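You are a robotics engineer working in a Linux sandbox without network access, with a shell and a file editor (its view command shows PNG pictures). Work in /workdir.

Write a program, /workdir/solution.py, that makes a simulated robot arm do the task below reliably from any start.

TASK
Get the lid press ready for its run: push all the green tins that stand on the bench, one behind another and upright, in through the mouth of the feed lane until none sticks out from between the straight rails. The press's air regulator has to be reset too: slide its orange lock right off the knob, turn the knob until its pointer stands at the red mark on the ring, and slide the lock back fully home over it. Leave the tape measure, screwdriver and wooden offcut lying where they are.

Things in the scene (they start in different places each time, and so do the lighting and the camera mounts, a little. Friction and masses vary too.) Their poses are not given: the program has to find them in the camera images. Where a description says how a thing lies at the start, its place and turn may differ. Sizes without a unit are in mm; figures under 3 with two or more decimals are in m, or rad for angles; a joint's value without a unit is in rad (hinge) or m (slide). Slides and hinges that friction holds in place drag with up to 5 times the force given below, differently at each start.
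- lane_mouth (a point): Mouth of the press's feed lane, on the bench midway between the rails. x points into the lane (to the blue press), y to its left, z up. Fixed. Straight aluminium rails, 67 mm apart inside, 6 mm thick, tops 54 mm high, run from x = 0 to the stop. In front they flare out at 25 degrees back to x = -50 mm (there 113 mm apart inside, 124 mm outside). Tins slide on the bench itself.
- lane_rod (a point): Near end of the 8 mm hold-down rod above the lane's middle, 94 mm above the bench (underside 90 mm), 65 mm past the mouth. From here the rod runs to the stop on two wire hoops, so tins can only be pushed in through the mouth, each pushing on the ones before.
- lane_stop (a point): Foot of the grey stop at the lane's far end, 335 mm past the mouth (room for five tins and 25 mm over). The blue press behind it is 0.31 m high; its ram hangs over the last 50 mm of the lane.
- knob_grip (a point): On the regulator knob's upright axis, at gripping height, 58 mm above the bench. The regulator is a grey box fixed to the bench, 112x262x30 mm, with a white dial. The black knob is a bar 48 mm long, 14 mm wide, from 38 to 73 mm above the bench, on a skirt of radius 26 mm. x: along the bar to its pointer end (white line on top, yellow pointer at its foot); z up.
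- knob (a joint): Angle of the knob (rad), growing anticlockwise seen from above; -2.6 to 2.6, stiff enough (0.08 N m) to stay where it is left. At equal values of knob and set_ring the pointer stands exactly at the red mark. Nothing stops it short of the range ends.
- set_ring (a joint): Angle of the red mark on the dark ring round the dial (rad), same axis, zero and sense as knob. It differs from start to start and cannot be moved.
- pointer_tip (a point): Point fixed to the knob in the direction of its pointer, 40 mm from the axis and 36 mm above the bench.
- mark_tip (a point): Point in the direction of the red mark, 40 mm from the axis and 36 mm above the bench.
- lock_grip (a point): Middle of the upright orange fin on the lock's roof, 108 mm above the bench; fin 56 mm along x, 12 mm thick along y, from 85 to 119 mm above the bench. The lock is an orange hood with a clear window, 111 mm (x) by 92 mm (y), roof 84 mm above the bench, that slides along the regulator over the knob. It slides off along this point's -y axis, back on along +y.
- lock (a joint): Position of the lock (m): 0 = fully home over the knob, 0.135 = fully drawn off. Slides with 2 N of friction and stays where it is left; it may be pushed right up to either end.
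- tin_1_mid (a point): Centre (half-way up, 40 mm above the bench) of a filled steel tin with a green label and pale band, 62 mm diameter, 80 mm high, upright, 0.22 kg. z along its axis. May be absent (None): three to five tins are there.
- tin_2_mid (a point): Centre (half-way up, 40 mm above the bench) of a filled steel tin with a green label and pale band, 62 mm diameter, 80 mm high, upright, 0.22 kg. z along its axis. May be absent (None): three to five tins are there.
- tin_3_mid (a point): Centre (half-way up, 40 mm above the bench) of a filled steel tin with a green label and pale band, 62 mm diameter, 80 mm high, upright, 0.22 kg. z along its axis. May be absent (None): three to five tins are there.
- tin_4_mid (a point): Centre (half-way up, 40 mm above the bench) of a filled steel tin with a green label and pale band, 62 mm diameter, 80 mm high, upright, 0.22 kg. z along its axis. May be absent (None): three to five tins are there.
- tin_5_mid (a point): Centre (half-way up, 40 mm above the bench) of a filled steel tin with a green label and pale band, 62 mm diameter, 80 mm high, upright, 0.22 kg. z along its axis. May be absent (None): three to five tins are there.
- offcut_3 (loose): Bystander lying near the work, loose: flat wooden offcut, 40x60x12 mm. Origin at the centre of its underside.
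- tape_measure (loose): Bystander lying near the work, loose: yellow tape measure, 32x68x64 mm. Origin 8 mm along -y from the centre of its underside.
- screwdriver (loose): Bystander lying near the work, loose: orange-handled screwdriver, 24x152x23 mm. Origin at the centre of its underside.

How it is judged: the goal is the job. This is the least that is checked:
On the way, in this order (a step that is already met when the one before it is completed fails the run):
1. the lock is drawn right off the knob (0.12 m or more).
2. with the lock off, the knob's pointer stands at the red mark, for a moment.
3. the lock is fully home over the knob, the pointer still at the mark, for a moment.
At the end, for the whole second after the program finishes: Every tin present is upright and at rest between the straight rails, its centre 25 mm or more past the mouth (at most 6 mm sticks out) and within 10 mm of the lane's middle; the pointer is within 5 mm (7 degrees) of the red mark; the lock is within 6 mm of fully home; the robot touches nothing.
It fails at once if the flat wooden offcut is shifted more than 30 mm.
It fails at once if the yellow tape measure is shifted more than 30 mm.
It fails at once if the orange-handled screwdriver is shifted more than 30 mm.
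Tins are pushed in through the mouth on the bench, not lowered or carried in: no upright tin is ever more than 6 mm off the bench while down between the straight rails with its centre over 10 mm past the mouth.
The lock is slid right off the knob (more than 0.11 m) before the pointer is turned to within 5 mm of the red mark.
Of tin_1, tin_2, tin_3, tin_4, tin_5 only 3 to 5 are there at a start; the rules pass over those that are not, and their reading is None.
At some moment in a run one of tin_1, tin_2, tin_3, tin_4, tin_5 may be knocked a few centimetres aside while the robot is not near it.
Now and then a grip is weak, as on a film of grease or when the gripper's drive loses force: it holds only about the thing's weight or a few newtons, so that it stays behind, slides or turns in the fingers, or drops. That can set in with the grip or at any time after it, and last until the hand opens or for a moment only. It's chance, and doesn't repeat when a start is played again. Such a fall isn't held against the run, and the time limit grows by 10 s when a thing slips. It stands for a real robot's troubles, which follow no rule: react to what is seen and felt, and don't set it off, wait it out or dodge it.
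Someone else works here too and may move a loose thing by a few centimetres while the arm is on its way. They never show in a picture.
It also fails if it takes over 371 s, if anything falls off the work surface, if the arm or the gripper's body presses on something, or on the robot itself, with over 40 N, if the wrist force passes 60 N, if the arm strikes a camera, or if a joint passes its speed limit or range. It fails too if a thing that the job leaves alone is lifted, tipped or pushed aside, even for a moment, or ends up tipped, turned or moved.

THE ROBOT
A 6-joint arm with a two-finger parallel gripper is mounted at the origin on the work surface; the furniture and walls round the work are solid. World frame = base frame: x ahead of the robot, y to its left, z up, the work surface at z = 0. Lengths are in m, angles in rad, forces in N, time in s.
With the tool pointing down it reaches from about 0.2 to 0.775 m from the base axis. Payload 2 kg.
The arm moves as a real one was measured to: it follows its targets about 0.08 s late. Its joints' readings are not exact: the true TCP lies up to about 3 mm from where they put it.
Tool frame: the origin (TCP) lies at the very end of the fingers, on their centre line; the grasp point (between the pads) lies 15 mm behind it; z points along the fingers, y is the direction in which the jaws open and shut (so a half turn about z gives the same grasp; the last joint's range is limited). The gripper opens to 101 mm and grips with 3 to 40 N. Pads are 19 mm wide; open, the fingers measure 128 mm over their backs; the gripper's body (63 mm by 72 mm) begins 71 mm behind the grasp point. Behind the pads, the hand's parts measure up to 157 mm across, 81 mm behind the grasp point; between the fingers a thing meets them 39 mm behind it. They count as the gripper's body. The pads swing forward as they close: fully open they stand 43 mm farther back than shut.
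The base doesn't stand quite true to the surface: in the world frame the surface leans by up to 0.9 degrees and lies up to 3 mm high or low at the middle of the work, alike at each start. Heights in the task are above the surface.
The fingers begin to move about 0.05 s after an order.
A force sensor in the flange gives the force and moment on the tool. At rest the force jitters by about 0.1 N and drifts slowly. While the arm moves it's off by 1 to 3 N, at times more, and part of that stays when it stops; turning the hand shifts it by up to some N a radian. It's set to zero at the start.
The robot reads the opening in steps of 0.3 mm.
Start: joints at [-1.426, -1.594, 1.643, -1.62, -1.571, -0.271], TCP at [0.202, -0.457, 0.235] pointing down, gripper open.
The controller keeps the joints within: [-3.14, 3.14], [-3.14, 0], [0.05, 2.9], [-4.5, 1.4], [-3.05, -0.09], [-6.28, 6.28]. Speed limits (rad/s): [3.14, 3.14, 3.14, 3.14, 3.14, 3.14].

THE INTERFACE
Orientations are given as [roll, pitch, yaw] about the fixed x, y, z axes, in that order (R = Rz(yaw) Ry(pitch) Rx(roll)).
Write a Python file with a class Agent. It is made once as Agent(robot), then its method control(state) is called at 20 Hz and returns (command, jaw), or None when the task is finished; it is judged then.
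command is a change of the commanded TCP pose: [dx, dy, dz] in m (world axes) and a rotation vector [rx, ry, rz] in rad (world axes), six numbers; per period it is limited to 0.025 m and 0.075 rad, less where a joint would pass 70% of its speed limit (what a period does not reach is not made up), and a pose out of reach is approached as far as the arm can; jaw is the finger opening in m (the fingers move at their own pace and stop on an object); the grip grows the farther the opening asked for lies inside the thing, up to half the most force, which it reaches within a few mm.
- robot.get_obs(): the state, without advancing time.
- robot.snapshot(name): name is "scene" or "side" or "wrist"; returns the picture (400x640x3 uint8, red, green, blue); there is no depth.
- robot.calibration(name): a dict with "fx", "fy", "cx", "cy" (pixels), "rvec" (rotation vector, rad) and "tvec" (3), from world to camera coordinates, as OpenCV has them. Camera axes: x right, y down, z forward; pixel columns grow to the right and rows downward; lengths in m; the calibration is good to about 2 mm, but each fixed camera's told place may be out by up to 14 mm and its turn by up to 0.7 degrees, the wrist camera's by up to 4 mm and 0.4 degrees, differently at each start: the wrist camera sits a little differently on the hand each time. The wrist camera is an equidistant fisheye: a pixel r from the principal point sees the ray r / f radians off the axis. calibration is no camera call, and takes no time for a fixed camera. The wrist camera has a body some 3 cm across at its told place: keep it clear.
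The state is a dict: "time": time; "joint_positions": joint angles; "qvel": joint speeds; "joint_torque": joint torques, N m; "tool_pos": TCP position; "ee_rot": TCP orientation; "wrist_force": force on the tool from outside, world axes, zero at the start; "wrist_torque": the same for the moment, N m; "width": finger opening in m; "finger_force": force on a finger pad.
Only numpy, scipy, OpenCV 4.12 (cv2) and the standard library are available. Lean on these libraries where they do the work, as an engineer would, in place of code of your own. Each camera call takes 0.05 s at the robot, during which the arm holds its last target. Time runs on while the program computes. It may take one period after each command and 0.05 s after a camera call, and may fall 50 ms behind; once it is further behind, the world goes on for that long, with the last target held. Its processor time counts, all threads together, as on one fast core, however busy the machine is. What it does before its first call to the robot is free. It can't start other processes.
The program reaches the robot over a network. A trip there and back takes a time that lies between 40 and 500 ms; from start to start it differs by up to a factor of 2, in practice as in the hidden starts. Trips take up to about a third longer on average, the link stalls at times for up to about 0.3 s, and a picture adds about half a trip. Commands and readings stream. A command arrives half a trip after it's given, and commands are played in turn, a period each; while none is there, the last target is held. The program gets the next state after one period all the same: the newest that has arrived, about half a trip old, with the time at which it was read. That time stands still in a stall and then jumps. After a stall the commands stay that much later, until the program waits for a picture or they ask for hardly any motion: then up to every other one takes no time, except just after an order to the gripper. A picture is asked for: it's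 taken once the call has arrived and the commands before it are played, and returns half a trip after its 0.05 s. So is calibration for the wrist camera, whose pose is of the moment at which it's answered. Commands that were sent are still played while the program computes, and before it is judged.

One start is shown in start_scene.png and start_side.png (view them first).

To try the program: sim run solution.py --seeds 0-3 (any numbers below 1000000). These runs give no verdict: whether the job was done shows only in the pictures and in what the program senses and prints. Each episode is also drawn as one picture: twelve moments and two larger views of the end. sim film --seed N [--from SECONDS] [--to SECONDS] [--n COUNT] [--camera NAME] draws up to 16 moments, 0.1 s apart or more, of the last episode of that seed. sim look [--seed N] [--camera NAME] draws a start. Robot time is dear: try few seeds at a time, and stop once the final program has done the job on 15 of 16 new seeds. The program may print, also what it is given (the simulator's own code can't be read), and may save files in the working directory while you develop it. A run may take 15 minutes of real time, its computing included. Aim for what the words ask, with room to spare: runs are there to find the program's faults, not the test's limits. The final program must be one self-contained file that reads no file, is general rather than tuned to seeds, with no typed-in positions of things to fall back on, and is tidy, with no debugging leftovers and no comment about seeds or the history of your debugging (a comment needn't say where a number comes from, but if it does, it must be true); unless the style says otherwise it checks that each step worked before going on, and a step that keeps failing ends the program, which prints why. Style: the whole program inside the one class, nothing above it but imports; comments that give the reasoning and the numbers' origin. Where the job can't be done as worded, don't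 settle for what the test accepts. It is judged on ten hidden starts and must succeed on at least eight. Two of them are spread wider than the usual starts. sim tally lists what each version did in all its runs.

View /workdir/start_scene.png

View /workdir/start_side.png

```bash
cd /workdir; ls -la; sim --help; sim run --help; sim look --help; sim film --help; nproc; python3 -c "import numpy,scipy,cv2;print(numpy.__version__,scipy.__version__,cv2.__version__)"
```

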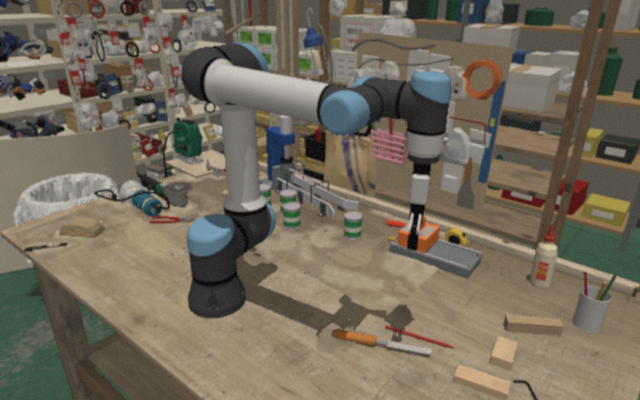

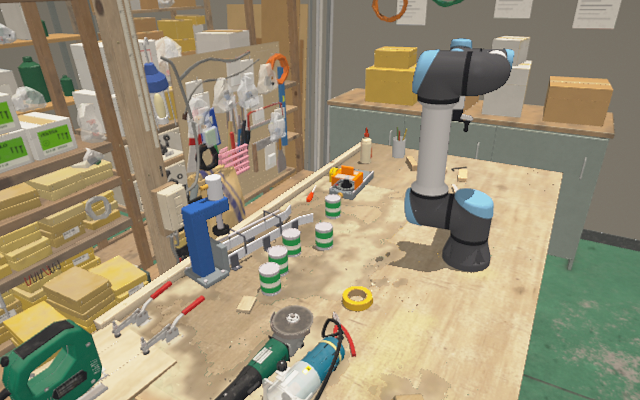

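```text
total 812
drwxr-xr-x  3 agent agent   4096 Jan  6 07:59 .
drwxr-xr-x 23 root  root    4096 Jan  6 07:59 ..
drwxr-xr-x  2 agent agent   4096 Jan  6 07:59 pics
-rw-r--r--  1 agent agent 425171 Jan  1  1970 start_scene.png
-rw-r--r--  1 agent agent 392730 Jan  1  1970 start_side.png
usage: sim [-h] {run,look,film,tally} ...

positional arguments:
  {run,look,film,tally}

options:
  -h, --help            show this help message and exit
usage: sim run [-h] [--seeds SEEDS] [--film] program

positional arguments:
  program

options:
  -h, --help     show this help message and exit
  --seeds SEEDS
  --film
usage: sim look [-h] [--seed SEED] [--camera CAMERA]

options:
  -h, --help       show this help message and exit
  --seed SEED
  --camera CAMERA
usage: sim film [-h] [--seed SEED] [--from START] [--to STOP] [--n N]
                [--camera CAMERA]

options:
  -h, --help       show this help message and exit
  --seed SEED
  --from START
  --to STOP
  --n N
  --camera CAMERA
4
2.3.5 1.16.1 4.12.0
```

```bash
cd /workdir; for s in 0 1 2 3 4 5 6 7; do sim look --seed $s; done; sim look --seed 0 --camera wrist; ls pics; sim tally
```

```text
picture: /workdir/pics/look_1.png
picture: /workdir/pics/look_2.png
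picture: /workdir/pics/look_3.png
picture: /workdir/pics/look_4.png
picture: /workdir/pics/look_5.png
picture: /workdir/pics/look_6.png
picture: /workdir/pics/look_7.png
picture: /workdir/pics/look_8.png
picture: /workdir/pics/look_9.png
look_1.png
look_2.png
look_3.png
look_4.png
look_5.png
look_6.png
look_7.png
look_8.png
look_9.png
no runs yet
```

```bash
cd /workdir; python3 -c "
import cv2,numpy as np
I=[cv2.imread(f'pics/look_{i}.png') for i in range(1,10)]
print([i.shape for i in I])
cv2.imwrite('m.png',np.vstack([np.hstack(I[i:i+2]) for i in range(0,8,2)]))"
```

View /workdir/m.png

View /workdir/pics/look_9.png

```text
[(400, 640, 3), (400, 640, 3), (400, 640, 3), (400, 640, 3), (400, 640, 3), (400, 640, 3), (400, 640, 3), (400, 640, 3), (400, 640, 3)]
```

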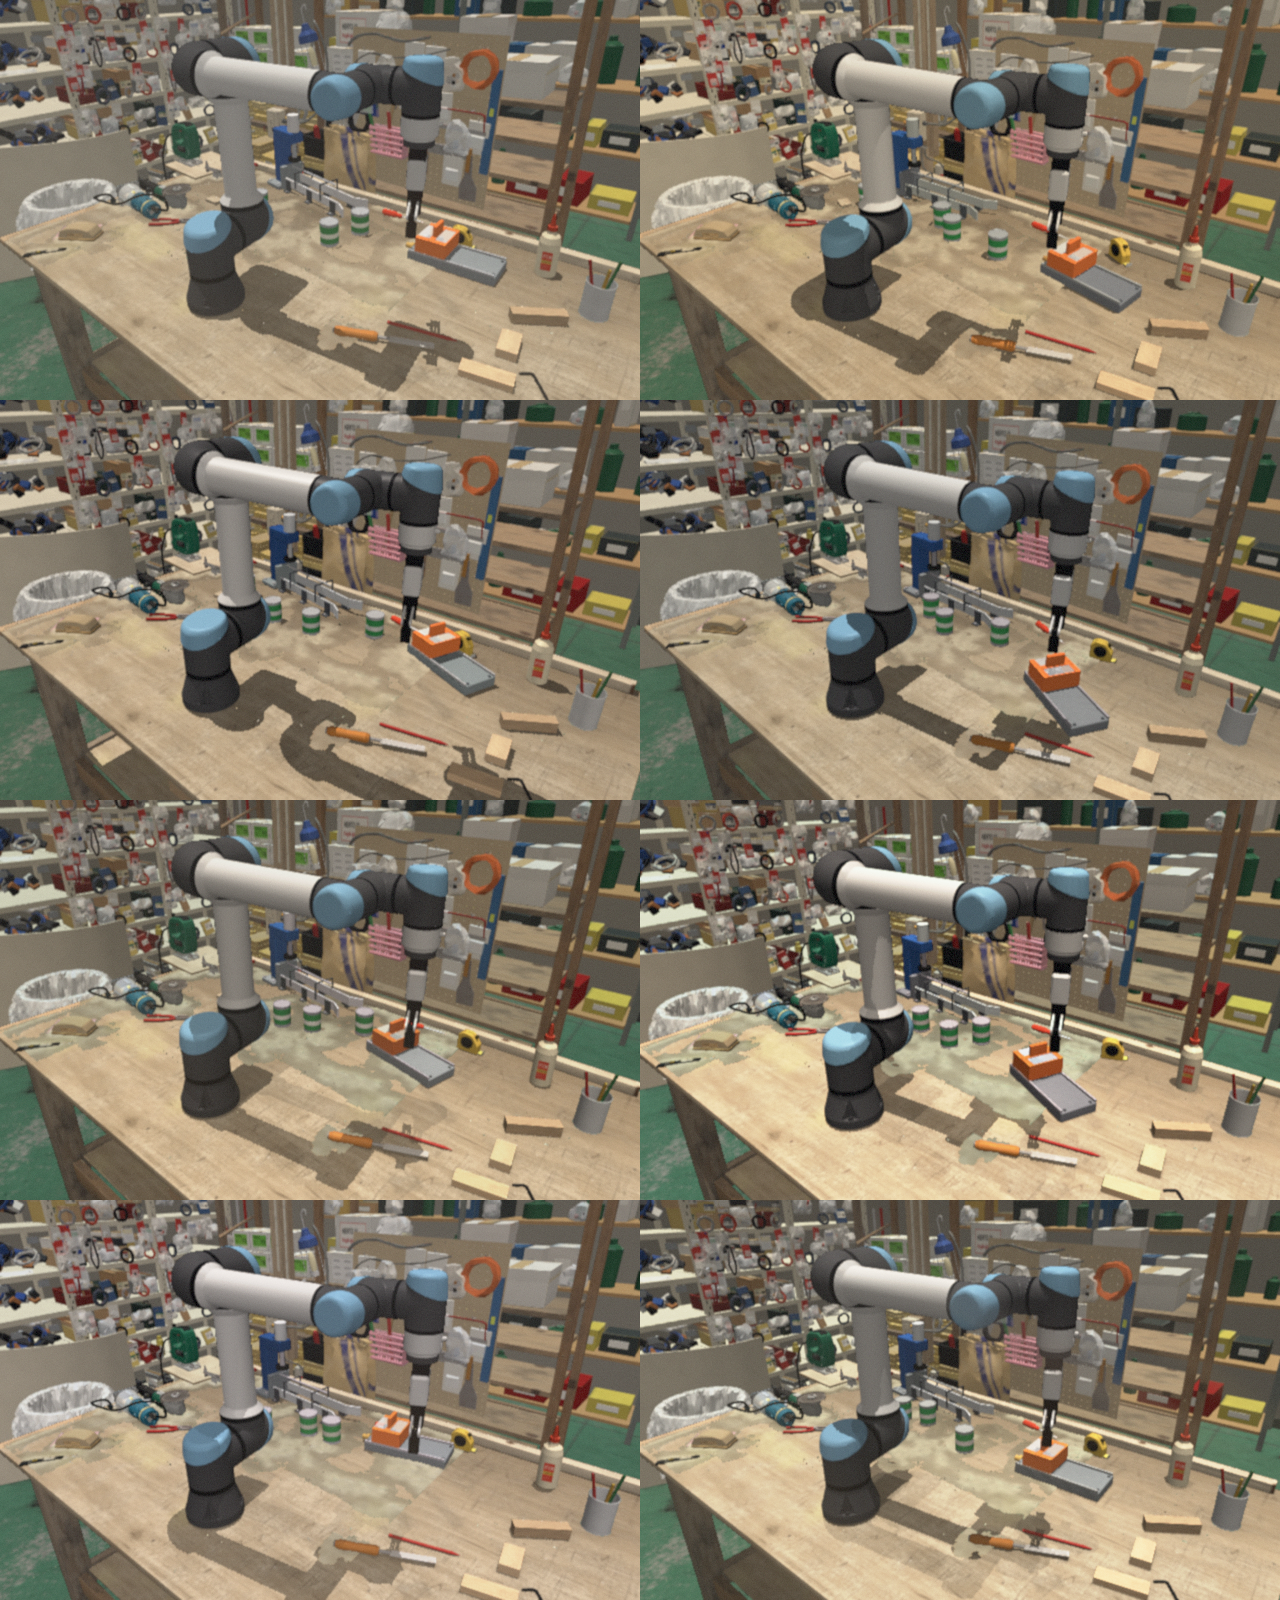

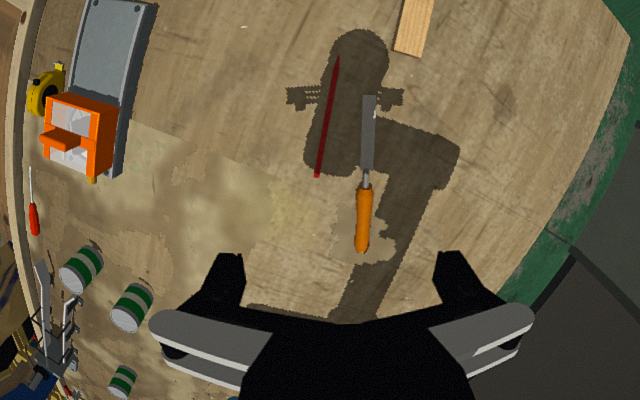

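```bash
cd /workdir; mkdir -p d; cat > ex1.py <<'E'
import numpy as np, cv2, pickle, time
from scipy.spatial.transform import Rotation as Rot
class Agent:
    def __init__(s, robot):
        s.r=robot; s.st=robot.get_obs(); s.g=s.main(); s.jaw=0.101; s.log=[]; s.tr=[]
        s.p=np.array(s.st['tool_pos']); s.R=Rot.from_euler('xyz',s.st['ee_rot']); print(s.st)
    def control(s,st):
        s.st=st; s.tr.append((st,s.p.copy(),s.jaw))
        try: return next(s.g), s.jaw
        except StopIteration:
            pickle.dump((s.log,s.tr),open('d/ex_%d.pkl'%(time.time()*10%1e6),'wb')); return None
    def down(s,yaw): return Rot.from_euler('xyz',[np.pi,0,yaw])
    def move(s,p,R=None,v=0.3,w=1.0):
        R=s.R if R is None else R
        dp=np.array(p)-s.p; dr=(R*s.R.inv()).as_rotvec()
        n=int(max(np.linalg.norm(dp)/v,np.linalg.norm(dr)/w,0.3)*1.57/0.05)+1
        u=np.diff(0.5-0.5*np.cos(np.linspace(0,np.pi,n+1)))
        for k in u:
            s.p=s.p+dp*k
            yield np.r_[dp*k,dr*k]
        s.R=R
    def wait(s,n):
        for _ in range(n): yield np.zeros(6)
    def snap(s,name='wrist'):
        yield from s.wait(6)
        t=s.st['time']
        im=s.r.snapshot(name); c=s.r.calibration(name); o=s.r.get_obs()
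        s.log.append((name,im,c,o,s.p.copy()))
        R=Rot.from_rotvec(np.ravel(c['rvec'])); C=-R.inv().apply(np.ravel(c['tvec'])); T=Rot.from_euler('xyz',o['ee_rot'])
        print(name,t,o['time'],np.round(o['tool_pos']-s.p,4),np.round(o['wrist_force'],2),o['width'],T.inv().apply(C-o['tool_pos']).round(4),(T.inv()*R.inv()).as_euler('xyz').round(3),c['fx'],c['cx'],c['cy'])
    def main(s):
        yield from s.snap(); yield from s.snap('scene'); yield from s.snap('side')
        y0=s.st['ee_rot'][2]
        yield from s.move([0.42,-0.25,0.28],s.down(np.pi/2)); yield from s.snap()
        yield from s.move([0.45,-0.25,0.16]); yield from s.snap()
        yield from s.move([0.45,-0.0,0.25]); yield from s.snap()
        yield from s.move([0.40,0.2,0.25]); yield from s.snap()
        yield from s.move([0.5,0.05,0.15]); yield from s.snap()
        for j in (0.08,0.062,0.04,0.014,0):
            s.jaw=j; yield from s.wait(10); yield from s.snap()
        yield from s.snap('scene'); yield from s.snap('side')
E
sed -i 's/s.down(np.pi\/2))/s.down(np.pi\/2*np.sign(y0)) if 0 else s.down(y0+1.15))/' ex1.py; sim run ex1.py --seeds 0
```

```text
seed 0: ran (22.73 s)
  peaks (forces smoothed over 0.04 s; joint_speed as a share of its limit): {'wrist_N': 1.46, 'joint_speed': 0.23}
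  printed:
    {'time': 0.0, 'joint_positions': array([-1.426296, -1.5939  ,  1.6434  , -1.6203  , -1.5708  , -0.271308]), 'qvel': array([ 0.00097411, -0.00012979, -0.00152696, -0.00082473, -0.00086264,
           -0.0003464 ]), 'joint_torque': array([-1.86807363e-01, -2.15121591e+01, -2.25011253e+01, -2.44207157e+00,
           -2.26568722e-02,  1.71311835e-02]), 'tool_pos': array([ 0.20196648, -0.45738702,  0.23499387]), 'ee_rot': array([ 3.14158813e+00, -2.55445470e-06, -1.15498800e+00]), 'wrist_force': array([0., 0., 0.]), 'wrist_torque': array([-8.06386705e-05, -1.13461186e-03,  6.86338511e-04]), 'finger_force': 0.0, 'width': 0.10082}
    wrist 0.2 0.7917 [0. 0. 0.] [ 0.08  0.1  -0.03] 0.10082 [ 0.0925 -0.0082 -0.1726] [-0.416  0.     1.571] 309.70691628693146 321.98821119231854 201.8124410423263
    scene 1.1 1.4583 [0. 0. 0.] [-0.04 -0.08 -0.33] 0.10082 [ 0.0735  0.919  -0.5047] [ 1.15  -0.032 -0.268] 467.9755130853774 322.68626390736944 204.08573250384
    side 1.7583 2.125 [0. 0. 0.] [-0.01 -0.04 -0.16] 0.10082 [-1.7123 -0.2793 -0.5563] [ 1.093 -0.02   1.437] 425.6188049214173 324.7671304372768 204.78845680352373
    wrist 4.3 4.9167 [-0.  0.  0.] [-6.55 -2.49 -0.7 ] 0.10082 [ 0.0925 -0.0082 -0.1726] [-0.416  0.     1.571] 309.70691628693146 321.98821119231854 201.8124410423263
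    wrist 5.875 6.4583 [-0.  0. -0.] [-6.17 -2.41 -0.09] 0.10082 [ 0.0925 -0.0082 -0.1726] [-0.416  0.     1.571] 309.70691628693146 321.98821119231854 201.8124410423263
    wrist 8.175 8.75 [ 0. -0.  0.] [-6.5  -2.91 -0.14] 0.10082 [ 0.0925 -0.0082 -0.1726] [-0.416  0.     1.571] 309.70691628693146 321.98821119231854 201.8124410423263
    wrist 10.1417 10.7833 [-0. -0. -0.] [-5.86 -2.99 -0.07] 0.10082 [ 0.0925 -0.0082 -0.1726] [-0.416  0.     1.571] 309.70691628693146 321.98821119231854 201.8124410423263
    wrist 12.175 12.7917 [ 0. -0. -0.] [-6.49 -1.53  0.11] 0.10082 [ 0.0925 -0.0082 -0.1726] [-0.416  0.     1.571] 309.70691628693146 321.98821119231854 201.8124410423263
    wrist 13.6 14.225 [-0. -0. -0.] [-6.65 -1.54  0.16] 0.080088 [ 0.0925 -0.0082 -0.1726] [-0.416  0.     1.571] 309.70691628693146 321.98821119231854 201.8124410423263
    wrist 15.0417 15.65 [ 0. -0. -0.] [-6.55 -2.01  0.1 ] 0.061912 [ 0.0925 -0.0082 -0.1726] [-0.416  0.     1.571] 309.70691628693146 321.98821119231854 201.8124410423263
    wrist 16.4 17.075 [-0. -0. -0.] [-6.81 -1.46 -0.04] 0.040044 [ 0.0925 -0.0082 -0.1726] [-0.416  0.     1.571] 309.70691628693146 321.98821119231854 201.8124410423263
    wrist 17.8667 18.575 [-0. -0. -0.] [-6.72 -1.87  0.28] 0.013916000000000001 [ 0.0925 -0.0082 -0.1726] [-0.416  0.     1.571] 309.70691628693146 321.98821119231854 201.8124410423263
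    wrist 19.3583 19.95 [-0. -0. -0.] [-6.76 -1.9   0.16] -0.0 [ 0.0925 -0.0082 -0.1726] [-0.416  0.     1.571] 309.70691628693146 321.98821119231854 201.8124410423263
    scene 20.2583 20.6417 [-0.  0. -0.] [-6.47 -2.12  0.12] -0.0 [-1.1043  0.9514 -0.5897] [ 1.15  -0.032  0.882] 467.9755130853774 322.68626390736944 204.08573250384
    side 20.95 21.3 [-0. -0. -0.] [-6.49 -1.57 -0.  ] -0.0 [-0.7401 -1.1681 -0.6413] [ 1.093 -0.02   2.587] 425.6188049214173 324.7671304372768 204.78845680352373
seed 0 drawn, picture: /workdir/pics/film_1_0.png
1 run
```

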